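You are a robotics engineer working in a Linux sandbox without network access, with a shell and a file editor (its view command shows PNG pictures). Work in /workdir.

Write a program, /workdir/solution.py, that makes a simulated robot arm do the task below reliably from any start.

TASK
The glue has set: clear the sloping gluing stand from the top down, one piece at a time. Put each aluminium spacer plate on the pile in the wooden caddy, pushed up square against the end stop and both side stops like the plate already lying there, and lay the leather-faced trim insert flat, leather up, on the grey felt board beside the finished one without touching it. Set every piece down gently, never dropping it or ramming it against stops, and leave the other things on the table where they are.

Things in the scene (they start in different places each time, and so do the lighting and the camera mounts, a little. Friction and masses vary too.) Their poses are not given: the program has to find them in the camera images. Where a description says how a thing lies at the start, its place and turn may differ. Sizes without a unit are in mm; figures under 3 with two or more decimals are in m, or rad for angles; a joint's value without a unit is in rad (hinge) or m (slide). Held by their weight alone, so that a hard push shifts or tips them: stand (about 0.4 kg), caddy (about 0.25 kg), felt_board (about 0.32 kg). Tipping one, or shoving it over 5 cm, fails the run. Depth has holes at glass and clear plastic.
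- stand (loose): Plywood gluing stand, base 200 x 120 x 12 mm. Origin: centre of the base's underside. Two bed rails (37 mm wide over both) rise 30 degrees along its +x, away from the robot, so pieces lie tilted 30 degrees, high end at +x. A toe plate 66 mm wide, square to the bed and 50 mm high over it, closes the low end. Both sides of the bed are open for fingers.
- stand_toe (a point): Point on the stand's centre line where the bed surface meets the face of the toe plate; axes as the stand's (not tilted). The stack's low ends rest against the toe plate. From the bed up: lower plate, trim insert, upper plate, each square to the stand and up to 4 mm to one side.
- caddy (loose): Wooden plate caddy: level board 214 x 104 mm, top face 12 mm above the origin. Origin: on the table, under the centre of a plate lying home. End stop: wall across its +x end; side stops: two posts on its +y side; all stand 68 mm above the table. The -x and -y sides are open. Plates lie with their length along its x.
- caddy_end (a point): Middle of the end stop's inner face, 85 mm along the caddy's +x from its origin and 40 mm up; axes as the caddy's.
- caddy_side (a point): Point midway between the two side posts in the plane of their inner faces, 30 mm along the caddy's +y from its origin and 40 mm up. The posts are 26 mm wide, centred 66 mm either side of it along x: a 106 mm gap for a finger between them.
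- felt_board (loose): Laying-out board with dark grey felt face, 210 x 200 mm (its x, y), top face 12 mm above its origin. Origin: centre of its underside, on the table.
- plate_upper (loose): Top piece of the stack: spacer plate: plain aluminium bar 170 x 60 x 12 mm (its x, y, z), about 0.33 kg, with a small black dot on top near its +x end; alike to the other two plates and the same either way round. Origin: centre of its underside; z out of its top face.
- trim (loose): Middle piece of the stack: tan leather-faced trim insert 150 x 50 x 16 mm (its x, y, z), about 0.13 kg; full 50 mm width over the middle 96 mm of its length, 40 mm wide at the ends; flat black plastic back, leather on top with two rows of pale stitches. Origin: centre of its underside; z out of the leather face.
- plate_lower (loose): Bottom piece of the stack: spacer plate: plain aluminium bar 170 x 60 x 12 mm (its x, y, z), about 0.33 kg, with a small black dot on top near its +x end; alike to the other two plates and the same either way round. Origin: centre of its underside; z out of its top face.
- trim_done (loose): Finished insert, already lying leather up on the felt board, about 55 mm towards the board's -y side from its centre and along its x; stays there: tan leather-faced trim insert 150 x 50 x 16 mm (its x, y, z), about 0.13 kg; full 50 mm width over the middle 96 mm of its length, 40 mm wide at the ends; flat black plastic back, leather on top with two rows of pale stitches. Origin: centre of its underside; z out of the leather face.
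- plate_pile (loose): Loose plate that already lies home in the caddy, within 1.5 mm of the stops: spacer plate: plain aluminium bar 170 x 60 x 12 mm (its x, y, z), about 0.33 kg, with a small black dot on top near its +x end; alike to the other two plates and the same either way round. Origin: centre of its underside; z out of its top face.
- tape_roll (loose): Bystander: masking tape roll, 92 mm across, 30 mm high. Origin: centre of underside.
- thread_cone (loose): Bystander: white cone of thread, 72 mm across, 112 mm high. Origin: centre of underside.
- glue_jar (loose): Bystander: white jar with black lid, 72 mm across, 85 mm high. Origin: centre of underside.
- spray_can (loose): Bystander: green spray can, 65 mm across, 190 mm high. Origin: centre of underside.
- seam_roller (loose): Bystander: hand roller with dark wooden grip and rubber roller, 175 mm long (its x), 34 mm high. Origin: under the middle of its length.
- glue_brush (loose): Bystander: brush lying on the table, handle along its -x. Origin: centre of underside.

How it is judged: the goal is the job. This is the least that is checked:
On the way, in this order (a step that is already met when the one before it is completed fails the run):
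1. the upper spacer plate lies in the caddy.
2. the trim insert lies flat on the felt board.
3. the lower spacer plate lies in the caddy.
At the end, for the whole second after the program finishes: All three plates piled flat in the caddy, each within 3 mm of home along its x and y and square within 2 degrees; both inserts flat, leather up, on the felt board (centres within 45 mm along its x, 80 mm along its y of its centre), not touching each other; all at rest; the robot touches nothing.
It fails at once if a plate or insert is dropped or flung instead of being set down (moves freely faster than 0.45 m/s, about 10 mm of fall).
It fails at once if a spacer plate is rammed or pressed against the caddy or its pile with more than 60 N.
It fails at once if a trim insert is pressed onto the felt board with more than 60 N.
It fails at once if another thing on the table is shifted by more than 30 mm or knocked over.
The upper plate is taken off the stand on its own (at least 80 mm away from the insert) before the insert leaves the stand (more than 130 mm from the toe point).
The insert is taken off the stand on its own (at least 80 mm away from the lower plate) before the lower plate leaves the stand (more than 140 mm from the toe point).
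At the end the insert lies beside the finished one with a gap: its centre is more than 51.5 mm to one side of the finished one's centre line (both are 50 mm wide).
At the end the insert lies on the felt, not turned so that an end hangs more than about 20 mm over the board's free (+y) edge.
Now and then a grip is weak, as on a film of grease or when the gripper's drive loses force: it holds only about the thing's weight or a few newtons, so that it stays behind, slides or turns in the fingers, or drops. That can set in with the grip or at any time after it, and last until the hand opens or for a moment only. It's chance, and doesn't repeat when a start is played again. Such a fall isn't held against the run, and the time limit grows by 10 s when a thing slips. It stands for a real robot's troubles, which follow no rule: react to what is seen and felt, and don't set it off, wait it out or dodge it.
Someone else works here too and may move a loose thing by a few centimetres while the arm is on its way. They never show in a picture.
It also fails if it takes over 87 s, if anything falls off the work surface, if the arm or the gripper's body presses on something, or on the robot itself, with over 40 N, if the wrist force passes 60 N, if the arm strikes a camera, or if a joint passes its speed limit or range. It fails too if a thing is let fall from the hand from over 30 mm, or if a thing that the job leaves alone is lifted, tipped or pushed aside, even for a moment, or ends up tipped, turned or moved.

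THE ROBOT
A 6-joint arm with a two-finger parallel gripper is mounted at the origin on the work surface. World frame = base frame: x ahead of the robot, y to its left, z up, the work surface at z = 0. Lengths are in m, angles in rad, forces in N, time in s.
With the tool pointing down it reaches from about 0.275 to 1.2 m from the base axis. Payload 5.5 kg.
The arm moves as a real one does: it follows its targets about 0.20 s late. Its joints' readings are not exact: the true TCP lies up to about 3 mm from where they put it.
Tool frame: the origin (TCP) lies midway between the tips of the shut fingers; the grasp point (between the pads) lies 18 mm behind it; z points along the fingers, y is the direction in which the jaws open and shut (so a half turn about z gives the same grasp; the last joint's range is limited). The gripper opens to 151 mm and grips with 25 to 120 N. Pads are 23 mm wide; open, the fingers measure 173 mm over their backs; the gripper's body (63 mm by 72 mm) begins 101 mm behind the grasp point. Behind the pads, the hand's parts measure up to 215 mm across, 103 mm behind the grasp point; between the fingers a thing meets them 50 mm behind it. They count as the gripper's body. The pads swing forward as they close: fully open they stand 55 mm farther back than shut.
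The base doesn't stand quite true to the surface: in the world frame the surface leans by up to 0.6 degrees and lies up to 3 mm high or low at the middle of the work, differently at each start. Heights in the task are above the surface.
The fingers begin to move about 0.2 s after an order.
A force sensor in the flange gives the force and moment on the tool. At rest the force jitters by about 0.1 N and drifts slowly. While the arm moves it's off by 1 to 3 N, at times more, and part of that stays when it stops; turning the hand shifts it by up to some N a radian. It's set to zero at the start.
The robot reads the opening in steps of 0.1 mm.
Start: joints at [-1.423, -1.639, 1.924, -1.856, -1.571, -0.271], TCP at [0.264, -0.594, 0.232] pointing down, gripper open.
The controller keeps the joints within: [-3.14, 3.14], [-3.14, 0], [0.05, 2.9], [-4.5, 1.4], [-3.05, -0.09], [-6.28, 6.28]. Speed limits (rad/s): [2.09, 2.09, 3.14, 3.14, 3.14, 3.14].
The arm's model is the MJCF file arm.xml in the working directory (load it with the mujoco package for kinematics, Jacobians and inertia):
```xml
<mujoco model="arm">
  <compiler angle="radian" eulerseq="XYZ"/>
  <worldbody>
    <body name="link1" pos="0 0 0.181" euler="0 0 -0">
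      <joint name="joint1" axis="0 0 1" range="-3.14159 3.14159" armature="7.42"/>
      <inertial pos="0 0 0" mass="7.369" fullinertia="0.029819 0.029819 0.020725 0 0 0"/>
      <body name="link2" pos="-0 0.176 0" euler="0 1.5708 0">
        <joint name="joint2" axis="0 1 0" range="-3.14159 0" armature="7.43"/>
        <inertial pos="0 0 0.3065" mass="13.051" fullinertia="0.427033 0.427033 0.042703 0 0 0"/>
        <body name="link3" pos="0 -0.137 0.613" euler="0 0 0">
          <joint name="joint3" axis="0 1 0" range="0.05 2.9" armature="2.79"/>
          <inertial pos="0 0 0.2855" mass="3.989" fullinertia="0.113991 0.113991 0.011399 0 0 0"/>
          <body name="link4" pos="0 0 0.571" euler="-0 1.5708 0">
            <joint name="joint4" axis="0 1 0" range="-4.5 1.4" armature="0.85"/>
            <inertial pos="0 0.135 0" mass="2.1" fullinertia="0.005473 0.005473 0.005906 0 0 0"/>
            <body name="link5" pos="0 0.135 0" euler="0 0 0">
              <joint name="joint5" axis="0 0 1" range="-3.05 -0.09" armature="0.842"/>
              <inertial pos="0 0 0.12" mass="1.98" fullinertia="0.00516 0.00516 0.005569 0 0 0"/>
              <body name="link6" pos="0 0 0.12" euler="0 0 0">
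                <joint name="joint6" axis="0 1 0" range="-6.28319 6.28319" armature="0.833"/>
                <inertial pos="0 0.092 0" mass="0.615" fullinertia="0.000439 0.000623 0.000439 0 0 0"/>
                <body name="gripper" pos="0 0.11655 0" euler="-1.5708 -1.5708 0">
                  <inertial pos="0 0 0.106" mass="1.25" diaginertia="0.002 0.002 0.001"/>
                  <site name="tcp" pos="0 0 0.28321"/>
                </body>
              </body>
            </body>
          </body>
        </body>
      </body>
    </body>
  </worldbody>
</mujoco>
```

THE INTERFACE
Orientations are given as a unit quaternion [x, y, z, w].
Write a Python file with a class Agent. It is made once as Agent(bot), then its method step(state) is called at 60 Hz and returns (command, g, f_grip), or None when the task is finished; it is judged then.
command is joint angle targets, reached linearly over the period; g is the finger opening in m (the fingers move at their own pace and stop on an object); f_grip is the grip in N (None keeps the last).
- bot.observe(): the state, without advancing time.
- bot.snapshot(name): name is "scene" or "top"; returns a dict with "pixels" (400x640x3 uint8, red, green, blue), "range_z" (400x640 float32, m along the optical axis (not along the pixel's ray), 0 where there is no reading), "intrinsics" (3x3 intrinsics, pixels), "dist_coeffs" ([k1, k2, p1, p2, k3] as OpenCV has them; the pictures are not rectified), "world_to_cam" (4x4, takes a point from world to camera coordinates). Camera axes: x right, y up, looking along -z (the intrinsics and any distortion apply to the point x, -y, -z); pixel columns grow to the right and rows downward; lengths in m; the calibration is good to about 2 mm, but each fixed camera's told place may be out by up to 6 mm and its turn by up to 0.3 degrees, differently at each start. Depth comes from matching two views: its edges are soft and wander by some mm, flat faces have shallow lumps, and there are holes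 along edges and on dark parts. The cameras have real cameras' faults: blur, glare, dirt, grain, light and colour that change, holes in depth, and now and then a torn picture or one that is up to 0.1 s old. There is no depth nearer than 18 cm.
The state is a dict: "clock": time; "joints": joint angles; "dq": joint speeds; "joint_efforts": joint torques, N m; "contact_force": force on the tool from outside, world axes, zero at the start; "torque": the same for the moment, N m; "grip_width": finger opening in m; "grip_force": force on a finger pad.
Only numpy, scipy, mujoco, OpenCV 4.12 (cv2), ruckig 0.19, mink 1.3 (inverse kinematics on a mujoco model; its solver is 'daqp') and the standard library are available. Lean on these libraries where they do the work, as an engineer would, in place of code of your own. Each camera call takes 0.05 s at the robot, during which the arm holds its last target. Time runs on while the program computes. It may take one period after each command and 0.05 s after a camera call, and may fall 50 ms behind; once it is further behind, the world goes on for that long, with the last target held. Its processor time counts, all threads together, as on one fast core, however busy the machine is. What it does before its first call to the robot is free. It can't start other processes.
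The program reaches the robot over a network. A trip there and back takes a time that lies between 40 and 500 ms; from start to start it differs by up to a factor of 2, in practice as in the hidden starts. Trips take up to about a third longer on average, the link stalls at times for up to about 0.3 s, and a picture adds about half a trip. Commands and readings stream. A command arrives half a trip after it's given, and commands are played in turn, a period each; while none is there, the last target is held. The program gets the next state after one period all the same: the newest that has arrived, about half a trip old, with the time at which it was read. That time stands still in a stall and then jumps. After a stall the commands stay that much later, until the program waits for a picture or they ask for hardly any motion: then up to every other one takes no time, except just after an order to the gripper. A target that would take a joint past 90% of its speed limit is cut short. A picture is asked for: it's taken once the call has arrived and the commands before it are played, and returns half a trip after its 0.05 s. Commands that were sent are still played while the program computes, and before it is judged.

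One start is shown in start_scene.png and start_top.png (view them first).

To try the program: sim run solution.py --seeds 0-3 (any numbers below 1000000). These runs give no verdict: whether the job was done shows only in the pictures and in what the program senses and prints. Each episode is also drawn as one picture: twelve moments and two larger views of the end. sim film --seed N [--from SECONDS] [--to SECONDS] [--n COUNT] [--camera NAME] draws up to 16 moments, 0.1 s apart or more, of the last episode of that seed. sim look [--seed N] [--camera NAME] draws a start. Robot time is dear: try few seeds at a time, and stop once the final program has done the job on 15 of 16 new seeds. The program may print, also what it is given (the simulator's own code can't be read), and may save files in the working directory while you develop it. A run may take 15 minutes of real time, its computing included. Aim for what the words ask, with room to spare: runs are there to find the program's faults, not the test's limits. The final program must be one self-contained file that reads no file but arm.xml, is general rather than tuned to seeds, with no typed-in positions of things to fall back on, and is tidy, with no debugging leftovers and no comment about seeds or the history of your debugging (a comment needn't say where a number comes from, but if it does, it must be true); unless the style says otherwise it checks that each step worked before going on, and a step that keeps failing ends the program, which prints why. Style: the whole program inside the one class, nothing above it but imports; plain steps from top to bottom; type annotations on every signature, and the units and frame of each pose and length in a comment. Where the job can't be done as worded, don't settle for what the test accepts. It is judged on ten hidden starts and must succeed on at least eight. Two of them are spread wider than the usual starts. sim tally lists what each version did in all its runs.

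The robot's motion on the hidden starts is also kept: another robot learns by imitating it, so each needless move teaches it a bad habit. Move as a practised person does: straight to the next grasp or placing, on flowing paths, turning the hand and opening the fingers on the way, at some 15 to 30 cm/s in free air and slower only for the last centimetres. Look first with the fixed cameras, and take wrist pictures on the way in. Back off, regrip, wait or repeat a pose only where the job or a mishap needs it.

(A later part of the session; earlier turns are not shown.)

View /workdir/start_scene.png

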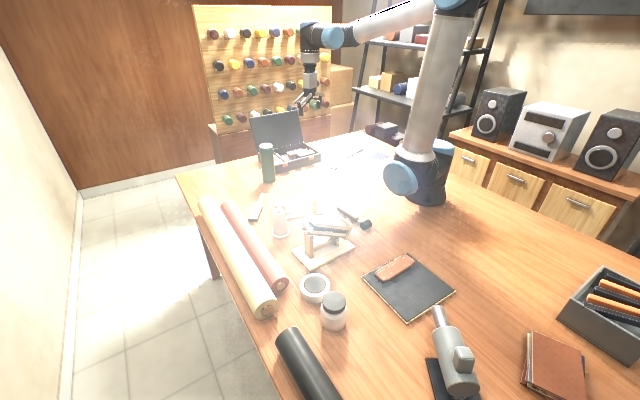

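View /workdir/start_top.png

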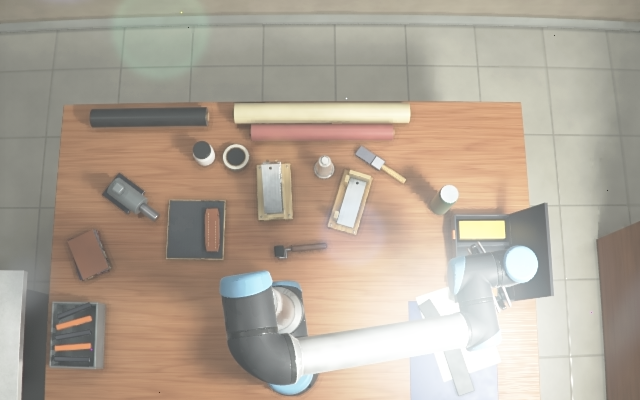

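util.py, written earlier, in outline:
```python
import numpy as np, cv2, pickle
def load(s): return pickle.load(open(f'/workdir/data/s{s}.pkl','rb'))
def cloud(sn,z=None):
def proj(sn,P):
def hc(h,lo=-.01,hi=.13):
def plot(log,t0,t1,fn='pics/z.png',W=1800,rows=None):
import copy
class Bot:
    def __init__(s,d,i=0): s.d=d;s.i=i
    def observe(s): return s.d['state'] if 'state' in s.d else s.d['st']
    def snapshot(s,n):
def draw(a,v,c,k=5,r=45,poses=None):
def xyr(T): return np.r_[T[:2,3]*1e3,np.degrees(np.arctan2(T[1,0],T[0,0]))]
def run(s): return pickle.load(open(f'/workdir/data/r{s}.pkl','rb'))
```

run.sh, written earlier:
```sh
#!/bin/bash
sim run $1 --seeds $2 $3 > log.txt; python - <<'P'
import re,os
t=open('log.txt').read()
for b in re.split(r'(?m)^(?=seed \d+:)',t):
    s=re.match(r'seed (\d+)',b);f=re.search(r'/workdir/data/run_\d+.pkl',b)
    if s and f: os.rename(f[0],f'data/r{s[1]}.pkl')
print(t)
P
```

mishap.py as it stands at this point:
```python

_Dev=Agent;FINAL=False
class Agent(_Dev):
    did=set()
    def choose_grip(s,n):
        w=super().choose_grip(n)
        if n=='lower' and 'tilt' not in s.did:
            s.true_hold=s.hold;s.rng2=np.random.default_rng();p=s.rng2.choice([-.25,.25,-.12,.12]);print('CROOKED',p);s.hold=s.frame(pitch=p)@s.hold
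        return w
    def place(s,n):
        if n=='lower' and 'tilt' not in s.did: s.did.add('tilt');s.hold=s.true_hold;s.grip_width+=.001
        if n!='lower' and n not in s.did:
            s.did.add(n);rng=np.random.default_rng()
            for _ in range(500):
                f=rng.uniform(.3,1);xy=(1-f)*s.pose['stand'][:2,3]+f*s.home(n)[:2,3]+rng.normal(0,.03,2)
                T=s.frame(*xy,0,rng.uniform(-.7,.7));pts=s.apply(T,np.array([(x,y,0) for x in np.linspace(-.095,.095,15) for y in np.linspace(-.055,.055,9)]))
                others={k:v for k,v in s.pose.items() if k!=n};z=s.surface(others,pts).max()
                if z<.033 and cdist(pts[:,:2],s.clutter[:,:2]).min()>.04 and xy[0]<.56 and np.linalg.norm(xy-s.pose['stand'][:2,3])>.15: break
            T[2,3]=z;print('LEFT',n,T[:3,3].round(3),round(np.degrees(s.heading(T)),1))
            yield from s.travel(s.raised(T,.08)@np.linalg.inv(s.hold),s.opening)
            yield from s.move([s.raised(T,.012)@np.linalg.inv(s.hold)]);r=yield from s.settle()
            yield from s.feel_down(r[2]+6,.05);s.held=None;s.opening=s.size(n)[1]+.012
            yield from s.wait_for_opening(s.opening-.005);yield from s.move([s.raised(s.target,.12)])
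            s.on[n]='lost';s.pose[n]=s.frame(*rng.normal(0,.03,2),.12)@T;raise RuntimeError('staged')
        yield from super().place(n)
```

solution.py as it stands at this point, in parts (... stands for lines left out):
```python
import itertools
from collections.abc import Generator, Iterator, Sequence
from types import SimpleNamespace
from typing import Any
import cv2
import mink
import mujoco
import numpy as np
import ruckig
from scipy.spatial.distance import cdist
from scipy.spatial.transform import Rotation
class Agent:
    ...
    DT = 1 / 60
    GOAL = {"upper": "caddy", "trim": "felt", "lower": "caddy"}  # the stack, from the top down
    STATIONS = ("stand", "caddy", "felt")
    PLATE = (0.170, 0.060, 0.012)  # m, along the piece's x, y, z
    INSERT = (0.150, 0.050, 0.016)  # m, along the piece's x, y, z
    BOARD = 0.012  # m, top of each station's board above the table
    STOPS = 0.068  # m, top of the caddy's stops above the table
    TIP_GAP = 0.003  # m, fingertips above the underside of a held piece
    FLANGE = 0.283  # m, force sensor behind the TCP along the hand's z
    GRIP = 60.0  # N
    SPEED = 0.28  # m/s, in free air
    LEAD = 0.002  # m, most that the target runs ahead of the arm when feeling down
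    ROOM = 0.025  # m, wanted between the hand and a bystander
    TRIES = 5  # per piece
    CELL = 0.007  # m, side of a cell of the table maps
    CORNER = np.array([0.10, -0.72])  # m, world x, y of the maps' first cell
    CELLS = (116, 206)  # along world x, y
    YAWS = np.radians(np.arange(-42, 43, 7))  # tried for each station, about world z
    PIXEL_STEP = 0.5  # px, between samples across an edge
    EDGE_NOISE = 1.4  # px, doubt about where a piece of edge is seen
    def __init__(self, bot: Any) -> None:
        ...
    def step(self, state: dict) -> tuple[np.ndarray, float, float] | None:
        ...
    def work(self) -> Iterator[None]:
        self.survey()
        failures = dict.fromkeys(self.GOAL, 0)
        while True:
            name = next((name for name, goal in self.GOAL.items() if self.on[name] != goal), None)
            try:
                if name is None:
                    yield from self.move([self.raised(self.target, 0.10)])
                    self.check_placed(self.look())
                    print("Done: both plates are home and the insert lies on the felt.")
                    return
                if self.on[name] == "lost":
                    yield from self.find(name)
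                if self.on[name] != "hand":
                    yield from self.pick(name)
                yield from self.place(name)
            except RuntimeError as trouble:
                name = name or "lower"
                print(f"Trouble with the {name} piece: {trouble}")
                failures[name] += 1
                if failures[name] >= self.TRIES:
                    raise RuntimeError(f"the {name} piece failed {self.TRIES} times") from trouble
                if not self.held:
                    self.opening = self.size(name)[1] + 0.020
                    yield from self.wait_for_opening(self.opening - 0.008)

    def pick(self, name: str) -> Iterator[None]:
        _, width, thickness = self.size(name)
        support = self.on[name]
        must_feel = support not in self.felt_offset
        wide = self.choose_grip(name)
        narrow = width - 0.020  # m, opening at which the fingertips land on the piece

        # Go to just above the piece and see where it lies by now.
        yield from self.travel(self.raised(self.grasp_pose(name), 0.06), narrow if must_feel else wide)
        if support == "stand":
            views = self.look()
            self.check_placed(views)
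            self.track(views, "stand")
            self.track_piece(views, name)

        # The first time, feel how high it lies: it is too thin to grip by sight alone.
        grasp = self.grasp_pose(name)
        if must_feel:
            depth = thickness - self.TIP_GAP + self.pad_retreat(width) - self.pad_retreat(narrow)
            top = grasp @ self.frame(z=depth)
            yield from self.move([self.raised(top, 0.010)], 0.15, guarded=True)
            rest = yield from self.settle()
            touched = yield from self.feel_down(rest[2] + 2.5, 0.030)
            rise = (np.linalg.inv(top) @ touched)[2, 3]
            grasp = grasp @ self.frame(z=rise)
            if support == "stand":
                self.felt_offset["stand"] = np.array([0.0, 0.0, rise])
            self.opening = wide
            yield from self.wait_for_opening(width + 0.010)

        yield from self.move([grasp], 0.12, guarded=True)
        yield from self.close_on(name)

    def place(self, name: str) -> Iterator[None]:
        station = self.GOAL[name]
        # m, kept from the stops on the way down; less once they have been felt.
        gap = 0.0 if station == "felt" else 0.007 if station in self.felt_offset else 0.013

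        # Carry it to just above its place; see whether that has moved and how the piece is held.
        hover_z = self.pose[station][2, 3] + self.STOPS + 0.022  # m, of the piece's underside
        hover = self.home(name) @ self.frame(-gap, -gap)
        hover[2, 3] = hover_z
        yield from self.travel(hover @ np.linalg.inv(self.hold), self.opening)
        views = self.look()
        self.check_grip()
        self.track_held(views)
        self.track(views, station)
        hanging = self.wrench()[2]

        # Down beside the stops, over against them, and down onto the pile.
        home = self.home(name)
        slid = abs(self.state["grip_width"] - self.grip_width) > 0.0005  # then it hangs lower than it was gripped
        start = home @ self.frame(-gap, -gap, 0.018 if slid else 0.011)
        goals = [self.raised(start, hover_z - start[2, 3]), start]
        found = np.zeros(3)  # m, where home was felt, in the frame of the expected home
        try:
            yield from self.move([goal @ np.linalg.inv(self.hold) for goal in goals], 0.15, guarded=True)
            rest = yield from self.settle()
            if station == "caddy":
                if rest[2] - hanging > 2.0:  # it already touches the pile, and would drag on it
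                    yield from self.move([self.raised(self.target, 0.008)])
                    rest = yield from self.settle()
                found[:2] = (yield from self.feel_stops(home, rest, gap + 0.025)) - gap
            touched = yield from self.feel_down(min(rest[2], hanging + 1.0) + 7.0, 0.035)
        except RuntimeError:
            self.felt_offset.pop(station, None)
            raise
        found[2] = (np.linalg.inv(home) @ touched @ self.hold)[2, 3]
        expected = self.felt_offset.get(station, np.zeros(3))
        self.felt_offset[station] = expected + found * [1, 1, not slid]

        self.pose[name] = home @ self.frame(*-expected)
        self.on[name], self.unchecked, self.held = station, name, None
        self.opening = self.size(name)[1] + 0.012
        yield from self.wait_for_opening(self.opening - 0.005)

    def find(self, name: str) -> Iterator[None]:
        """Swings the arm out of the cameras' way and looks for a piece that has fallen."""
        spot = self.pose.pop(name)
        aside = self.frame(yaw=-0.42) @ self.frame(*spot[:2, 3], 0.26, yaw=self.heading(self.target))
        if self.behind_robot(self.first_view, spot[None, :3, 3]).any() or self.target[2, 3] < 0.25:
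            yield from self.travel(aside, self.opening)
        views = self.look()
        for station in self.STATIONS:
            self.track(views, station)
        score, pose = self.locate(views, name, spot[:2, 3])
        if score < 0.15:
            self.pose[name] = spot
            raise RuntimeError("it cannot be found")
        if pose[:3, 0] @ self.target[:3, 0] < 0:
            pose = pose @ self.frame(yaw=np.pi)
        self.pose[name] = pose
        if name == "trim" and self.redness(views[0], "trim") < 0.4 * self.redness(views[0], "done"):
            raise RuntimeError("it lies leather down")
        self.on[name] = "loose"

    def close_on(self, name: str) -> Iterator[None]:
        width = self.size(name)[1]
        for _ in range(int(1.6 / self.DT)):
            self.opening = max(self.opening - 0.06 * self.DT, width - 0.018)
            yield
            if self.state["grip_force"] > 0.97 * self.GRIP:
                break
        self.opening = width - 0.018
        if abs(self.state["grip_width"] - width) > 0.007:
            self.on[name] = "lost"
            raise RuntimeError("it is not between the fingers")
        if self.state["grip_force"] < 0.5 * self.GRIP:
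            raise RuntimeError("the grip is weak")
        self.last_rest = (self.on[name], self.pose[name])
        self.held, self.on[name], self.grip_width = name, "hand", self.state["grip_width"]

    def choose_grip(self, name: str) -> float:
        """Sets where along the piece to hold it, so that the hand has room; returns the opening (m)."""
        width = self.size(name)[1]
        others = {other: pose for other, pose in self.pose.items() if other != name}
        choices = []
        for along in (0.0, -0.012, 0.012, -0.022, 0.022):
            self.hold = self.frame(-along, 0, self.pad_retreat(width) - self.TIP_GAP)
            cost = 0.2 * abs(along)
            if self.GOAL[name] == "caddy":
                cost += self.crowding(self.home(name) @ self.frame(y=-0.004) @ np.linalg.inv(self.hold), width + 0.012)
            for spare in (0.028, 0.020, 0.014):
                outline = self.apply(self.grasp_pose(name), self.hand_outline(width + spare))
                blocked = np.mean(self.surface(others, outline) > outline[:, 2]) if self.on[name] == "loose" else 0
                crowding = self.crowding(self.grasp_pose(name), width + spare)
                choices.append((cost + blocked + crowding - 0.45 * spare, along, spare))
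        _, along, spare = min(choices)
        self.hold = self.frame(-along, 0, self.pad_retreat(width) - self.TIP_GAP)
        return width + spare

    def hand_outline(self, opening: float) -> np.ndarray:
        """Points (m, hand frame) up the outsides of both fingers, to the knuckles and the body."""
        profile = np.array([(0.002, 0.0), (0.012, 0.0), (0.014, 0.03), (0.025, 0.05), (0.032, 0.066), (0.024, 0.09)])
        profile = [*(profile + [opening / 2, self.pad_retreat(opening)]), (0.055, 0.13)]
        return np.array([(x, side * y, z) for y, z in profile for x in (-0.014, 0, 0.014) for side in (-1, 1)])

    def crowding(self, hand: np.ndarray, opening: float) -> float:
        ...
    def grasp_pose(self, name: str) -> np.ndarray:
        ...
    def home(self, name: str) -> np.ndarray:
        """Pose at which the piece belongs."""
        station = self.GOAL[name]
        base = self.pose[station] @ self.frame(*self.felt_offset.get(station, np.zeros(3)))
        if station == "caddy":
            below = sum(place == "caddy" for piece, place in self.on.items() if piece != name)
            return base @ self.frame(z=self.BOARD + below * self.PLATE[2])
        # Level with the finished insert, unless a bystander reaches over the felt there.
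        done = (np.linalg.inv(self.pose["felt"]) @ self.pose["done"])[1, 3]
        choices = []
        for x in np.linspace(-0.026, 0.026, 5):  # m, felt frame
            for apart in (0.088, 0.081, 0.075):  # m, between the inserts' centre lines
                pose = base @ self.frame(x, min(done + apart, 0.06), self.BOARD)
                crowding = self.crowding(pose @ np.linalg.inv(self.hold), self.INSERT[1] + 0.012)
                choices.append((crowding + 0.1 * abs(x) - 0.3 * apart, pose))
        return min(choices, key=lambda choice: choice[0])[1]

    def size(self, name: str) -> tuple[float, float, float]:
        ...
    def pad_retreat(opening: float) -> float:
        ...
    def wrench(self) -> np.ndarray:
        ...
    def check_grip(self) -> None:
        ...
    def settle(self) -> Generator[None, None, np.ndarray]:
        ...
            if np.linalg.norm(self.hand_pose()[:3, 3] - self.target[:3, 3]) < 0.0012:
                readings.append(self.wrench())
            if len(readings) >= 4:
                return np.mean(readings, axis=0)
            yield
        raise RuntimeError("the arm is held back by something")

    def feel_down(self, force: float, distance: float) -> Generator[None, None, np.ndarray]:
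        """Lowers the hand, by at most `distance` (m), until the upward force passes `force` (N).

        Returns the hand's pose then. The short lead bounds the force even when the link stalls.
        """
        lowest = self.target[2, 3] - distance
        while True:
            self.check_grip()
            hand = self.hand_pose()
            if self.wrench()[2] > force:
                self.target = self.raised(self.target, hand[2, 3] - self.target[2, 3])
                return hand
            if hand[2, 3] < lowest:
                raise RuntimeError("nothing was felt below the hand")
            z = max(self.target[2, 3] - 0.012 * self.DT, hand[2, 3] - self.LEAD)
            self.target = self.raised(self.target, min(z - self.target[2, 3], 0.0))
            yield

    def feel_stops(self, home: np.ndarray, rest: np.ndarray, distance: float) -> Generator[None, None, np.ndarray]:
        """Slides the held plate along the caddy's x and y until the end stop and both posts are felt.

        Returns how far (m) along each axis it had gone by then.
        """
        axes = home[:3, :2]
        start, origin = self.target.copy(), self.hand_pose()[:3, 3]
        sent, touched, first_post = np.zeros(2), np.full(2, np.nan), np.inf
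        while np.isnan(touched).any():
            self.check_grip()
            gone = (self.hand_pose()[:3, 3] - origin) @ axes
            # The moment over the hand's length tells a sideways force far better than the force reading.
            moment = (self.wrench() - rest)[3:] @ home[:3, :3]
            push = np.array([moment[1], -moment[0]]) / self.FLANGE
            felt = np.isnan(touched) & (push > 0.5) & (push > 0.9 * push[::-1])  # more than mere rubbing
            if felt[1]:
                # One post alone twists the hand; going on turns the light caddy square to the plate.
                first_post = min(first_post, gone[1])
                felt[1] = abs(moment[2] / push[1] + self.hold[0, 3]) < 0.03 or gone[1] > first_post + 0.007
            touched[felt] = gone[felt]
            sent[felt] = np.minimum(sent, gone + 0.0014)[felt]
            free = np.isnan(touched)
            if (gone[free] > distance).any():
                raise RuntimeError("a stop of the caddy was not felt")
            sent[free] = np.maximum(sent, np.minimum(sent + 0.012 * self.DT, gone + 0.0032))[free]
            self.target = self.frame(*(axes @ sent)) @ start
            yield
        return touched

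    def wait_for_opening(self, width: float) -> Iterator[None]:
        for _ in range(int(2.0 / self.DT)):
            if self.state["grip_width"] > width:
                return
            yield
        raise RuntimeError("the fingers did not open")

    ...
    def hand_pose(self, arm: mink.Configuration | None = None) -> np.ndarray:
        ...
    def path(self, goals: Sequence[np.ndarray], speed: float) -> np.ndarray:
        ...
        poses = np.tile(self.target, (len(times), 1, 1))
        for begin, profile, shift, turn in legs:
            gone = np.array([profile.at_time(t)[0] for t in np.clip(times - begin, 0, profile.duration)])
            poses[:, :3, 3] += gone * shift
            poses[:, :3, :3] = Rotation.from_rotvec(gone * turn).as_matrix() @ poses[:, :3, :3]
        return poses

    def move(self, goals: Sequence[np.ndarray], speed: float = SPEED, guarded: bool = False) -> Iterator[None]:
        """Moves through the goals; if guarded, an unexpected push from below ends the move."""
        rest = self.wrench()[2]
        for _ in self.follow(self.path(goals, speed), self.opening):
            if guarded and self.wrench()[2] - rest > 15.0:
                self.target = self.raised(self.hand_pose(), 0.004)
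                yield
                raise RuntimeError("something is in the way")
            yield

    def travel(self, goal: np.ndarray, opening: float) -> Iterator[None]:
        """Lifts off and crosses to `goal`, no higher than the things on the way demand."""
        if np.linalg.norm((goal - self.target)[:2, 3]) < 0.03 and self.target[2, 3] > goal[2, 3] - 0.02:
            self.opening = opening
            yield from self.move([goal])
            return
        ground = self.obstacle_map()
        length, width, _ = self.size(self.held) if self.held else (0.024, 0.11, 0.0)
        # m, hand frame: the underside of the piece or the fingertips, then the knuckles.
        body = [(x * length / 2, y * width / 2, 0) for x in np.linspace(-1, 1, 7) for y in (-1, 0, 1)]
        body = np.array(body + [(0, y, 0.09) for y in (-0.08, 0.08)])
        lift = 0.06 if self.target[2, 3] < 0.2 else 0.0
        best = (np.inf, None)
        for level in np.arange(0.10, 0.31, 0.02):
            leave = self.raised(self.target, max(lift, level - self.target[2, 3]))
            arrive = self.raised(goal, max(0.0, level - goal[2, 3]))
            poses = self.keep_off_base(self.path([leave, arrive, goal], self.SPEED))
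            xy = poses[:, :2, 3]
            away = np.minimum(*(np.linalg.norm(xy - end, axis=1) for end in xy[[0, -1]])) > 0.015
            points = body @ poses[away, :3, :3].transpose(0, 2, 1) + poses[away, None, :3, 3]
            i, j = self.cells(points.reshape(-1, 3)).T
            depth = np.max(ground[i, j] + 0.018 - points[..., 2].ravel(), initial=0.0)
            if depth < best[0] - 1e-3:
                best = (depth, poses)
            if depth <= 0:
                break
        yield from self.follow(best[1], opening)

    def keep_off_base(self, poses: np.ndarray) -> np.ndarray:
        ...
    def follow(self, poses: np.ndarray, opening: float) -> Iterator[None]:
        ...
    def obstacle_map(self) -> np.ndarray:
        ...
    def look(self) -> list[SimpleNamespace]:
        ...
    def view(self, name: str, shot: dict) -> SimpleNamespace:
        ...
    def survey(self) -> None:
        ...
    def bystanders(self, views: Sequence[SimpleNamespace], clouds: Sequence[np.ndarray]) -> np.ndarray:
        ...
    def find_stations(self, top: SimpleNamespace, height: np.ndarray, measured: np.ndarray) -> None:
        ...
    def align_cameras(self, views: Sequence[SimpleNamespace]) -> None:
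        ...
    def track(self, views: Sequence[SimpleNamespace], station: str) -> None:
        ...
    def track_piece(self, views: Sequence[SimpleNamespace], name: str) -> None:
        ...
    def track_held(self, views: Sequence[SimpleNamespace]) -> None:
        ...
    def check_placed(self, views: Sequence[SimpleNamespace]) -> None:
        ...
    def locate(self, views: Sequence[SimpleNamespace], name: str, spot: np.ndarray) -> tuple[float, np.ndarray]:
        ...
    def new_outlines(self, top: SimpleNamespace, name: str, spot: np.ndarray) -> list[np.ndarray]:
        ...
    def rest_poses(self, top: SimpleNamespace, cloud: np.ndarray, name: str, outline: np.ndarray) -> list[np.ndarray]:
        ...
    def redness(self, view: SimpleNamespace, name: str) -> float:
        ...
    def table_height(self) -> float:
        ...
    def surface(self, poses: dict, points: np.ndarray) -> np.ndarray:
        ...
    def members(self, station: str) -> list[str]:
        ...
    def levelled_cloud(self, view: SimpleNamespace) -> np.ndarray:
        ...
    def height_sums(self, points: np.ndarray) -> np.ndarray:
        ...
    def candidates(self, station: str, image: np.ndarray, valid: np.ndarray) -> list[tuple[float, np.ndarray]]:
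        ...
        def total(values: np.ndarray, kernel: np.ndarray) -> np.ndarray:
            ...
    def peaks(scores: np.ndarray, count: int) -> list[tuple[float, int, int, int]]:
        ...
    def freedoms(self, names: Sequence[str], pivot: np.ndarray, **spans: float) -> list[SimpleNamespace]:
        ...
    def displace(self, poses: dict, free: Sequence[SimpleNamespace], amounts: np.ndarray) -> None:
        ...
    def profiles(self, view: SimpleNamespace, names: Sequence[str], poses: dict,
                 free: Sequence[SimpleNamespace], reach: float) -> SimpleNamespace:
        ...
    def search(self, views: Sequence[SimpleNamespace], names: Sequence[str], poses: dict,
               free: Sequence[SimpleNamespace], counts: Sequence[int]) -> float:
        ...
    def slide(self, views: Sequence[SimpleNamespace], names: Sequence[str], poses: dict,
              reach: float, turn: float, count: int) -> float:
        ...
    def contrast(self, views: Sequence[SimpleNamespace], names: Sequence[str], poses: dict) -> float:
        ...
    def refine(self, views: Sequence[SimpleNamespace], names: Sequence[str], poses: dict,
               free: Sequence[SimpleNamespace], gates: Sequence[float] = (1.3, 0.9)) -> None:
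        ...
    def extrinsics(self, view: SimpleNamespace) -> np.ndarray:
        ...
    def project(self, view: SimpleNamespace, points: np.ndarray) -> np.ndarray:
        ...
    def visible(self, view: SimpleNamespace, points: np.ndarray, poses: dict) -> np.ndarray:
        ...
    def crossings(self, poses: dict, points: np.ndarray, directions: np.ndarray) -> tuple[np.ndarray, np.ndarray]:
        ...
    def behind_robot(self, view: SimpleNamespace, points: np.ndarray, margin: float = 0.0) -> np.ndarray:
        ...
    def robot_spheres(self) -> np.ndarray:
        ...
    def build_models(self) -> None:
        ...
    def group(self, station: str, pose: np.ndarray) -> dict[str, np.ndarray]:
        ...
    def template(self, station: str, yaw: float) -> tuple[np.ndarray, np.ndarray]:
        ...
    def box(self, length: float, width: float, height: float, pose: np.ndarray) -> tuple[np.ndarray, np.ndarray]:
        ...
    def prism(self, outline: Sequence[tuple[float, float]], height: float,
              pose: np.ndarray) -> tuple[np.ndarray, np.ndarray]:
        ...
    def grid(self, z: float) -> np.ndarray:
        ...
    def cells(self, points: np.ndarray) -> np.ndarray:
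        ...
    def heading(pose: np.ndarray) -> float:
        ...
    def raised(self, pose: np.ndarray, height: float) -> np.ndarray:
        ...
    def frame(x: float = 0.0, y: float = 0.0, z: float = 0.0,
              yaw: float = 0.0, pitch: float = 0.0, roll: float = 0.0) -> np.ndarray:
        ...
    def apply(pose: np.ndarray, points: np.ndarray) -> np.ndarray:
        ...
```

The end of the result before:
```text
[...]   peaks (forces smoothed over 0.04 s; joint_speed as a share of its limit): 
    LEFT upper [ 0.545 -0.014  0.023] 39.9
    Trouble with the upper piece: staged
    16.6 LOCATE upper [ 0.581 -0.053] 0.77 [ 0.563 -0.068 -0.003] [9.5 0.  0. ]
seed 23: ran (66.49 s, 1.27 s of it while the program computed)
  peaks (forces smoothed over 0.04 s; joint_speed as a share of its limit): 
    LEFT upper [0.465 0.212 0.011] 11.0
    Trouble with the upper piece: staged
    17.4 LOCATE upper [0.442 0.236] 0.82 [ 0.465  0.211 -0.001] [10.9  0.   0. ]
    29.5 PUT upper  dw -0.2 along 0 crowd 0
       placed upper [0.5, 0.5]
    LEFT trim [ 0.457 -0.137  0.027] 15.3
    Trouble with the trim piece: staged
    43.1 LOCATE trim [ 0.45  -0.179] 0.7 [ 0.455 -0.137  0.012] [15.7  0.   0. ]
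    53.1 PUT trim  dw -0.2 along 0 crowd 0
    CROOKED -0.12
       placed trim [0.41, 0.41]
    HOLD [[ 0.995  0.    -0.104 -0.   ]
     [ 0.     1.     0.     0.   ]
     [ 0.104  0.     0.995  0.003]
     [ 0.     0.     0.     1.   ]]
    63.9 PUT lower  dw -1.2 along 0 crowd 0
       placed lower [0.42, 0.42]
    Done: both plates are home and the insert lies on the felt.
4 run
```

```bash
cd /workdir; cat > t6.py <<'E'
from util import *;from solution import Agent
import sys
from scipy.spatial.transform import Rotation
np.set_printoptions(precision=3,suppress=True,linewidth=200)
ims=[]
for s in map(int,sys.argv[1:]):
    d=run(s)
    for sn in d['snaps']:
        n=[k for k,v in sn['on'].items() if v=='lost']
        if not n: continue
        n=n[0];a,vs=restore(Agent,sn);a.first_view=a.view('top',d['snaps'][0]['top']);a.last_rest=sn['rest'];a.clutter=np.zeros((0,3))
        spot=(a.frame(yaw=.42)@sn['T'])[:2,3]
        for st in a.STATIONS:a.track(vs,st)
        sc,T=a.locate(vs,n,spot);a.pose[n]=T;print(s,n,round(sc,2),T[:3,3],Rotation.from_matrix(T[:3,:3]).as_euler('ZYX',degrees=True))
        dv=copy.copy(vs[1]);P=cloud(sn['scene'])[...,2];dv.rgb=hc(P,-.01,.08)[...,::-1].astype(np.float32)
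        ims.append(np.hstack([draw(a,v,T[:3,3],5,45) for v in vs]+[draw(a,vs[1],T[:3,3],5,45,{'stand':a.pose['stand']}),draw(a,dv,T[:3,3],5,45)]))
cv2.imwrite('pics/z.png',np.vstack(ims))
E
python t6.py 21 22; python - <<'E'
from util import *
ims=[]
for s in(21,22):
    L=run(s)['log'];t=L[-1]['clock'];plot(L,t-7,t+.2,W=900);ims.append(cv2.imread('pics/z.png') if 0 else None);
E
python t6.py 21 22 >/dev/null;python - <<'E'
from util import *
ims=[]
for s in(21,22):
    L=run(s)['log'];t=L[-1]['clock'];plot(L,t-7,t+.2,'pics/z2.png',W=900);ims.append(cv2.imread('pics/z2.png'))
cv2.imwrite('pics/z2.png',np.hstack(ims))
E
```

View /workdir/pics/z.png

View /workdir/pics/z2.png

```text
21 upper 0.76 [ 0.467 -0.096 -0.002] [-14.425   0.      0.   ]
22 upper 0.77 [ 0.563 -0.068 -0.003] [9.515 0.    0.   ]
```

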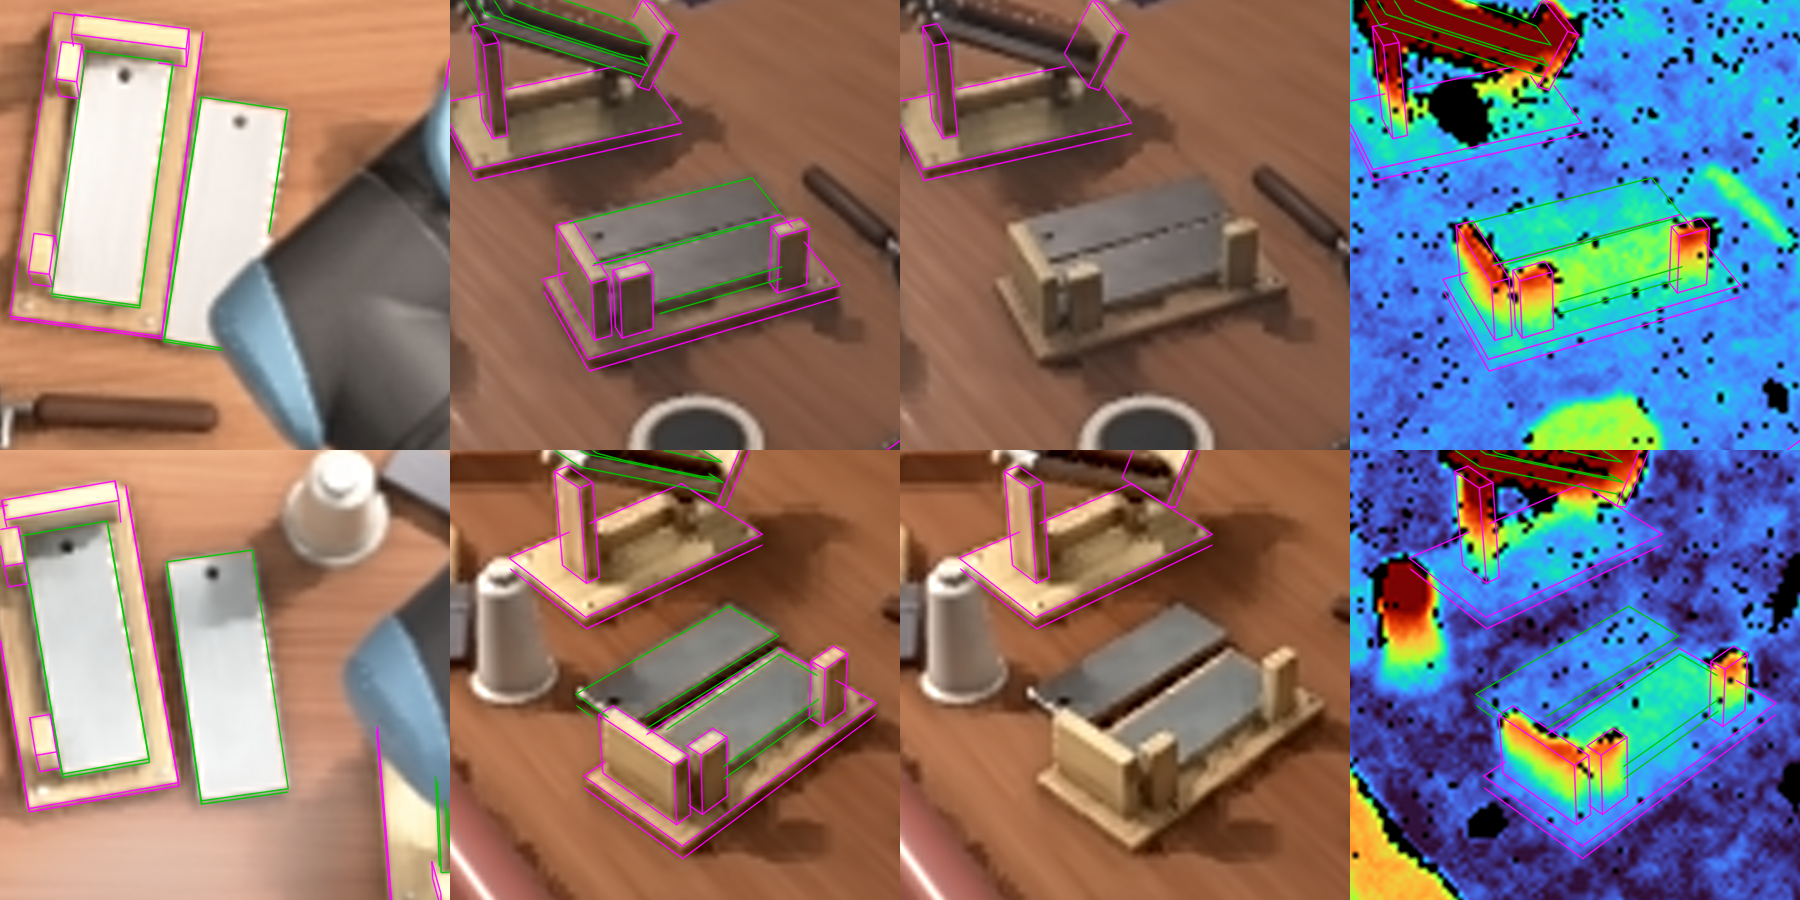

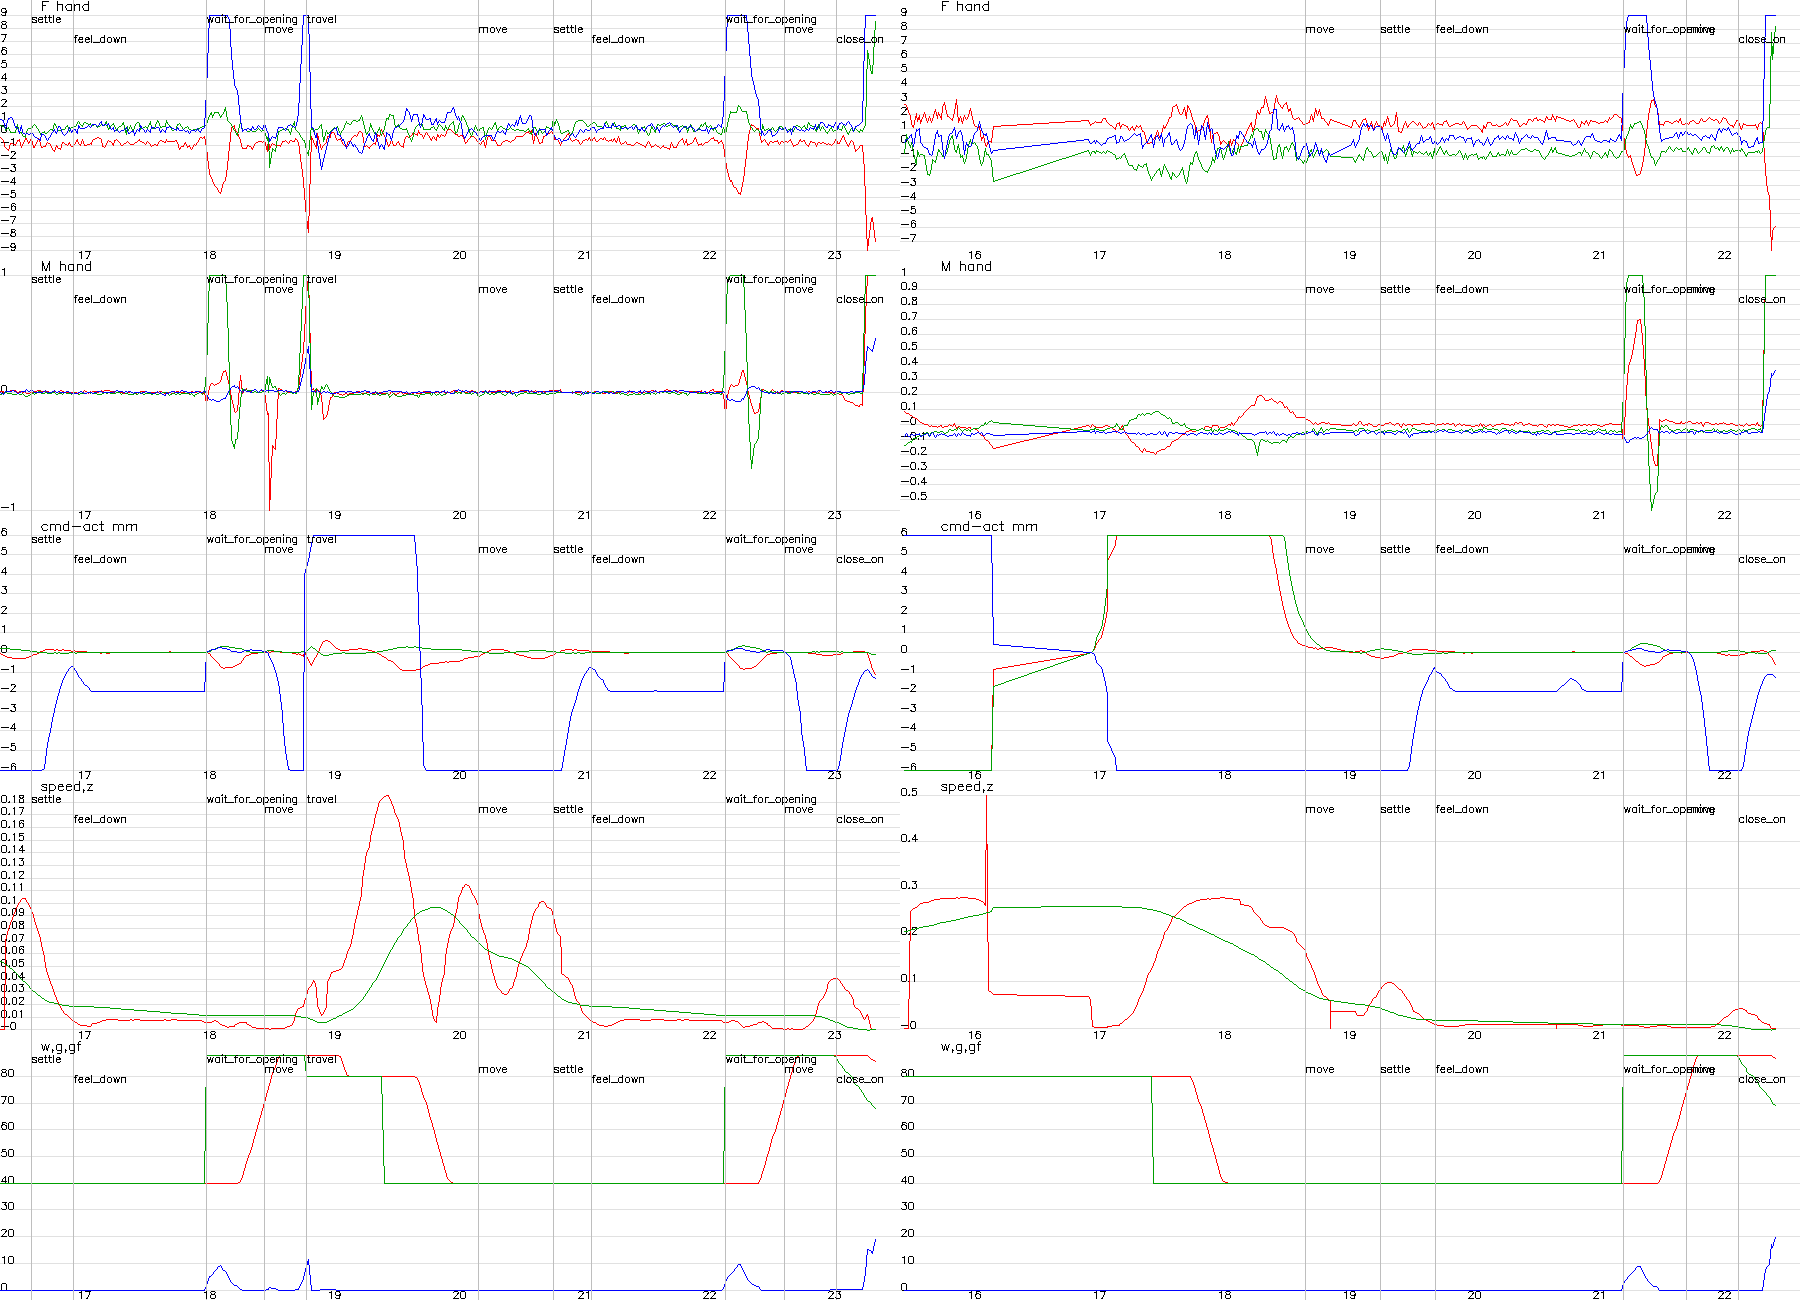

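```bash
cd /workdir; python - <<'E'
s=open('solution.py').read()
def rep(a,b):
    global s
    assert s.count(a)==1,(s.count(a),a);s=s.replace(a,b)
def between(a,b,new):
    global s
    i=s.index(a);j=s.index(b,i);s=s[:i]+new+s[j:]
rep('''                if self.on[name] == "lost":
                    yield from self.find(name)
                if self.on[name] != "hand":
                    yield from self.pick(name)
                yield from self.place(name)
''','''                if self.on[name] == "stand":
                    yield from self.pick_from_stand(name)
                elif self.on[name] == "hand":
                    yield from self.place(name)
                elif self.on[name] == "lost":
                    yield from self.find(name)
                else:
                    yield from self.pick_fallen(name)
''')
rep('''                if not self.held:
                    self.opening = self.size(name)[1] + 0.020
''','''                if self.on[name] == "loose":
                    self.on[name] = "lost"
                if not self.held:
                    self.opening = max(self.opening, self.size(name)[1] + 0.016)
''')
between("    def pick(","    def place(",'''    def pick_from_stand(self, name: str) -> Iterator[None]:
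        wide = self.choose_grip(name)
        must_feel = "stand" not in self.felt_offset

        # Go to just above the piece and see where it lies by now.
        hover = self.raised(self.grasp_pose(name), 0.06)
        yield from self.travel(hover, self.FEELING_OPENING if must_feel else wide)
        views = self.look()
        self.check_placed(views)
        self.track(views, "stand")
        self.track_piece(views, name)
        free = self.wrench()[2]

        # The first time, feel how high the stack lies: the pieces are too thin to grip by sight alone.
        if must_feel:
            rise = yield from self.feel_top(name)
            self.felt_offset["stand"] = np.array([0.0, 0.0, rise])
            yield from self.open_to(wide, self.size(name)[1] + 0.010)
        yield from self.move([self.grasp_pose(name)], 0.15, free)
        yield from self.close_on(name, free)

    def pick_fallen(self, name: str) -> Iterator[None]:
        wide = self.choose_grip(name)
        shift = self.way_clear(name, wide)
        yield from self.travel(self.raised(self.grasp_pose(name), 0.06), self.FEELING_OPENING)
        free = (yield from self.settle())[2]
        rise = yield from self.feel_top(name)
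        self.pose[name] = self.pose[name] @ self.frame(z=rise)

        # If it lies hard against something, draw it away under the fingertips.
        if shift.any():
            wide = self.size(name)[1] + 0.028
            for step in np.diff(np.linspace(0, shift, int(np.linalg.norm(shift) / (0.025 * self.DT))), axis=0):
                ease = np.clip((self.wrench()[2] - free - 9.0) * 2e-6, -3e-5, 3e-5)  # m a period, to press with 9 N
                self.target = self.frame(*step, ease) @ self.target
                yield
            self.pose[name] = self.frame(*shift) @ self.pose[name]
            self.target = self.raised(self.target, 0.002)
        yield from self.open_to(wide, wide - 0.004)

        # What lies beside it is not known for sure, so the fingers feel their way down.
        grasp = self.grasp_pose(name)
        yield from self.move([self.raised(grasp, self.target[2, 3] - grasp[2, 3])])
        if (yield from self.feel_down(free + 6.0, self.target[2, 3] - grasp[2, 3])):
            raise RuntimeError("there is no room for a finger beside it")
        yield from self.close_on(name, free)

''')
rep("""            yield from self.move([goal @ np.linalg.inv(self.hold) for goal in goals], 0.15, guarded=True)""","""            yield from self.move([goal @ np.linalg.inv(self.hold) for goal in goals], 0.15, hanging)""")
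rep("""            touched = yield from self.feel_down(min(rest[2], hanging + 1.0) + 7.0, 0.035)
""","""            # Rubbing on the stops carries a few newtons too, so it takes 7 N to count as set down.
            if not (yield from self.feel_down(min(rest[2], hanging + 1.0) + 7.0, 0.035)):
                raise RuntimeError("nothing was felt below it")
""")
rep("np.linalg.inv(home) @ touched @ self.hold","np.linalg.inv(home) @ self.target @ self.hold")
rep("""        self.opening = self.size(name)[1] + 0.012
        yield from self.wait_for_opening(self.opening - 0.005)""","""        yield from self.open_to(self.size(name)[1] + 0.012, self.size(name)[1] + 0.007)""")
rep("""                    self.opening = max(self.opening, self.size(name)[1] + 0.016)
                    yield from self.wait_for_opening(self.opening - 0.008)""","""                    yield from self.open_to(self.size(name)[1] + 0.016, self.size(name)[1] + 0.008)""")
rep("    def wait_for_opening(self, width: float) -> Iterator[None]:\n","    def open_to(self, opening: float, enough: float) -> Iterator[None]:\n        \"\"\"Orders an opening (m) and waits until the fingers have passed `enough` (m).\"\"\"\n        self.opening = opening\n")
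rep('if self.state["grip_width"] > width:','if self.state["grip_width"] > enough:')
rep("    GRIP = 60.0  # N\n","    GRIP = 60.0  # N\n    FEELING_OPENING = 0.030  # m, at which both fingertips land on top of a piece\n")
between("    def feel_down(","    def feel_stops(",'''    def check_free(self, free: float) -> None:
        """Backs off if the upward force has risen far above `free` (N)."""
        if self.wrench()[2] - free > 15.0:
            self.target = self.raised(self.hand_pose(), 0.004)
            raise RuntimeError("something is in the way")

    def feel_down(self, force: float, distance: float) -> Generator[None, None, bool]:
        """Lowers the hand by `distance` (m), or until the upward force passes `force` (N); says if it did.

        The target's short lead over the arm bounds the force even when the link stalls.
        """
        lowest = self.target[2, 3] - distance
        for _ in range(int(10.0 / self.DT)):
            self.check_grip()
            z = self.hand_pose()[2, 3]
            if self.wrench()[2] > force:
                self.target = self.raised(self.target, z - self.target[2, 3])
                return True
            if z < lowest + 0.0006:
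                return False
            ahead = max(self.target[2, 3] - 0.012 * self.DT, z - self.LEAD, lowest)
            self.target = self.raised(self.target, min(ahead - self.target[2, 3], 0.0))
            yield
        raise RuntimeError("the arm does not go down")

    def feel_top(self, name: str) -> Generator[None, None, float]:
        """Touches a piece with the fingertips; returns how much (m) higher along its z it lies than seen."""
        _, width, thickness = self.size(name)
        depth = thickness - self.TIP_GAP + self.pad_retreat(width) - self.pad_retreat(self.FEELING_OPENING)
        top = self.grasp_pose(name) @ self.frame(z=depth)
        yield from self.move([self.raised(top, 0.010)], 0.15, self.wrench()[2])
        rest = yield from self.settle()
        if not (yield from self.feel_down(rest[2] + 2.5, 0.022)):
            raise RuntimeError("its top was not felt")
        return float((np.linalg.inv(top) @ self.target)[2, 3])

''')
between("    def move(self","    def travel(",'''    def move(self, goals: Sequence[np.ndarray], speed: float = SPEED, free: float = np.inf) -> Iterator[None]:
        """Moves through the goals; `free` (N) is the upward force to expect with nothing in the way."""
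        for _ in self.follow(self.path(goals, speed), self.opening):
            yield
            self.check_free(free)

''')
rep("    def close_on(self, name: str) -> Iterator[None]:","    def close_on(self, name: str, free: float) -> Iterator[None]:")
rep("""            yield
            if self.state["grip_force"] > 0.97""","""            yield
            if self.state["grip_width"] > width + 0.004:
                self.check_free(free)
            if self.state["grip_force"] > 0.97""")
rep("""        others = {other: pose for other, pose in self.pose.items() if other != name}
        choices = []
        for along""","""        choices = []
        for along""")
rep("""                outline = self.apply(self.grasp_pose(name), self.hand_outline(width + spare))
                blocked = np.mean(self.surface(others, outline) > outline[:, 2]) if self.on[name] == "loose" else 0
                crowding = self.crowding(self.grasp_pose(name), width + spare)
                choices.append((cost + blocked + crowding - 0.45 * spare, along, spare))
""","""                crowding = self.crowding(self.grasp_pose(name), width + spare)
                blocked = self.on[name] == "loose" and self.fingers_blocked(name, self.grasp_pose(name), width + spare)
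                choices.append((cost + crowding + blocked - 0.45 * spare, along, spare))
""")
rep("    def hand_outline(",'''    def fingers_blocked(self, name: str, hand: np.ndarray, opening: float) -> bool:
        """Whether the fingers, about to grip a piece, would meet a station or another piece."""
        outline = self.hand_outline(opening + 0.008)
        outline[:, 2] -= self.pad_retreat(opening + 0.008) - self.pad_retreat(self.size(name)[1])  # closing lowers them
        points = self.apply(hand, outline)
        return bool((self.surface(self.others(name), points) > points[:, 2]).any())

    def way_clear(self, name: str, opening: float) -> np.ndarray:
        """Shortest slide (m, world x, y) after which a fallen piece can be gripped; zero if none is needed or helps."""
        length, width, _ = self.size(name)
        if self.fingers_blocked(name, self.grasp_pose(name), opening):
            underside = np.array([(x * length, y * width, 0.005) for x in np.linspace(-0.45, 0.45, 9) for y in (-0.45, 0.45)])
            for distance, turn in itertools.product((0.02, 0.035, 0.05), np.radians([90, -90, 135, -135, 45, -45])):
                angle = self.heading(self.pose[name]) + turn
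                shift = self.frame(distance * np.cos(angle), distance * np.sin(angle))
                points, hand = self.apply(shift @ self.pose[name], underside), shift @ self.grasp_pose(name)
                if (self.surface(self.others(name), points) > points[:, 2]).any():
                    continue
                if cdist(points[:, :2], self.clutter[:, :2]).min(initial=1.0) < 0.008:
                    continue
                if not self.fingers_blocked(name, hand, width + 0.028):
                    return shift[:2, 3]
        return np.zeros(2)

    def others(self, name: str) -> dict[str, np.ndarray]:
        return {other: pose for other, pose in self.pose.items() if other != name}

    def hand_outline(''')
between("        aside = self.frame(yaw=-0.42)","        views = self.look()\n        for station in self.STATIONS",'''        swing = self.frame(yaw=-0.26 / np.linalg.norm(spot[:2, 3]))
        yield from self.travel(swing @ self.frame(*spot[:2, 3], 0.26, yaw=self.heading(self.target)), self.opening)
''')
rep('''        self.on[name] = "loose"

''','''        # An insert that fell neatly into its place can stay.
        off = np.linalg.inv(self.home(name)) @ pose
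        neat = name == "trim" and (abs(off[:3, 3]) < [0.012, 0.012, 0.007]).all() and abs(off[0, 0]) > np.cos(0.1)
        self.on[name] = "felt" if neat and off[2, 2] > np.cos(0.04) else "loose"

''')
open('solution.py','w').write(s)
s=open('mishap.py').read()
s=s.replace("""s.held=None;s.opening=s.size(n)[1]+.012
            yield from s.wait_for_opening(s.opening-.005);""","""s.held=None
            yield from s.open_to(s.size(n)[1]+.012,s.size(n)[1]+.007);""")
s=s.replace("if n=='lower' and 'tilt' not in s.did:\n            s.true","if n=='lower' and 'tilt' not in s.did and CROOK:\n            s.true").replace("if n=='lower' and 'tilt' not in s.did: s.did","if n=='lower' and 'tilt' not in s.did and CROOK: s.did").replace("FINAL=False","FINAL=False;CROOK=True")
s=s.replace("f=rng.uniform(.3,1)","f=rng.uniform(.6,1)").replace("if z<.033 and","if .008<z<.033 and").replace("[-.25,.25,-.12,.12]","[-.25,.25,.12]")
s=s.replace("    def place(","    def way_clear(s,n,o):\n        r=super().way_clear(n,o);print('CLEAR',r.round(3),s.fingers_blocked(n,s.grasp_pose(n),o),o,s.hold[0,3]);return r\n    def place(")
open('mishap.py','w').write(s)
E
sed -i 's/yaw=.42)/yaw=.26\/np.linalg.norm(sn["T"][:2,3]))/' t6.py
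cat > gm.sh <<'E'
cat solution.py dev_tail.py ${2:-mishap.py} > mis.py; ./run.sh mis.py $1 | grep -v -e 'data/run_' -e printed: -e drawn -e track -e '  piece' -e '^     \[' | sed "s/{'stand.*}//"
E
bash gm.sh 21,22,24,25
```

```text
seed 21: ran (72.08 s, 1.31 s of it while the program computed)
  peaks (forces smoothed over 0.04 s; joint_speed as a share of its limit): {'wrist_N': 19.41, 'joint_speed': 0.61}
    LEFT upper [ 0.47  -0.124  0.025] -31.5
    Trouble with the upper piece: staged
    17.2 LOCATE upper [ 0.474 -0.113] 0.81 [ 0.472 -0.119  0.001] [-31.6   0.    0. ]
    CLEAR [0. 0.] False 0.088 -0.022
    31.1 PUT upper  dw -0.2 along 22 crowd 0
       placed upper [0.55, 0.54]
    LEFT trim [0.491 0.199 0.029] -10.8
    Trouble with the trim piece: staged
    44.1 LOCATE trim [0.47  0.183] 0.6 [0.487 0.183 0.007] [-9.  -0.2 10.6]
    CLEAR [0. 0.] False 0.064 -0.012
    57.2 PUT trim  dw -0.2 along 12 crowd 0
    CROOKED 0.25
       placed trim [0.34, 0.35]
    HOLD [[ 0.961  0.     0.276  0.001]
    69.4 PUT lower  dw -1.1 along -1 crowd 0
       placed lower [0.39, 0.39]
    Done: both plates are home and the insert lies on the felt.
seed 22: ran (79.0 s, 1.44 s of it while the program computed)
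  peaks (forces smoothed over 0.04 s; joint_speed as a share of its limit): {'wrist_N': 30.79, 'joint_speed': 0.51}
    LEFT upper [ 0.553 -0.036  0.023] 32.7
    Trouble with the upper piece: staged
    16.6 LOCATE upper [ 0.494 -0.054] 0.83 [ 0.569 -0.059 -0.001] [10.6  0.   0. ]
    CLEAR [ 0.006 -0.034] True 0.088 -0.0
    34.5 PUT upper  dw -0.6 along 0 crowd 0
       placed upper [0.56, 0.55]
    LEFT trim [0.441 0.332 0.027] 1.8
    Trouble with the trim piece: staged
    50.0 LOCATE trim [0.462 0.411] 0.76 [0.442 0.334 0.011] [2.5 0.  0. ]
    CLEAR [0. 0.] False 0.078 -0.0
    63.5 PUT trim  dw -0.2 along 0 crowd 0
    CROOKED -0.25
       placed trim [0.42, 0.42]
    HOLD [[ 0.97   0.    -0.242 -0.001]
    76.3 PUT lower  dw -1.2 along 1 crowd 0
       placed lower [0.47, 0.47]
    Done: both plates are home and the insert lies on the felt.
seed 24: ran (69.81 s, 1.25 s of it while the program computed)
  peaks (forces smoothed over 0.04 s; joint_speed as a share of its limit): {'wrist_N': 18.99, 'joint_speed': 0.44}
    LEFT upper [0.53  0.267 0.024] -37.5
    Trouble with the upper piece: staged
    18.0 LOCATE upper [0.529 0.231] 0.69 [0.528 0.267 0.005] [-37.6   0.    0. ]
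    CLEAR [0. 0.] False 0.088 -0.022
    31.2 PUT upper  dw -0.2 along 22 crowd 0
       placed upper [0.44, 0.42]
    LEFT trim [ 0.473 -0.232  0.01 ] -31.9
    Trouble with the trim piece: staged
    42.9 LOCATE trim [ 0.422 -0.257] 0.68 [ 0.472 -0.231  0.01 ] [-31.6   0.    0. ]
    CLEAR [0. 0.] False 0.078 -0.0
    56.6 PUT trim  dw -0.1 along 0 crowd 0
    CROOKED 0.12
       placed trim [0.41, 0.43]
    67.2 PUT lower  dw -1.1 along 0 crowd 0
       placed lower [0.39, 0.3]
    Done: both plates are home and the insert lies on the felt.
seed 25: ran (69.28 s, 1.34 s of it while the program computed)
  peaks (forces smoothed over 0.04 s; joint_speed as a share of its limit): {'wrist_N': 18.5, 'joint_speed': 0.44}
    LEFT upper [ 0.525 -0.016  0.027] -26.6
    Trouble with the upper piece: staged
    15.3 LOCATE upper [ 0.545 -0.048] 0.67 [ 0.501 -0.019  0.015] [-19.7  -8.7   0.1]
    CLEAR [0. 0.] False 0.088 -0.0
    29.2 PUT upper  dw -0.2 along 0 crowd 0
       placed upper [0.47, 0.47]
    LEFT trim [ 0.552 -0.08   0.027] 11.9
    Trouble with the trim piece: staged
    41.8 LOCATE trim [ 0.518 -0.023] 0.63 [ 0.551 -0.08   0.026] [13.4  0.   0. ]
    CLEAR [0. 0.] False 0.078 -0.0
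    54.7 PUT trim  dw -0.1 along 0 crowd 0
    CROOKED 0.12
       placed trim [0.47, 0.47]
    66.7 PUT lower  dw -1.2 along 0 crowd 0
       placed lower [0.46, 0.35]
    Done: both plates are home and the insert lies on the felt.
4 run
```

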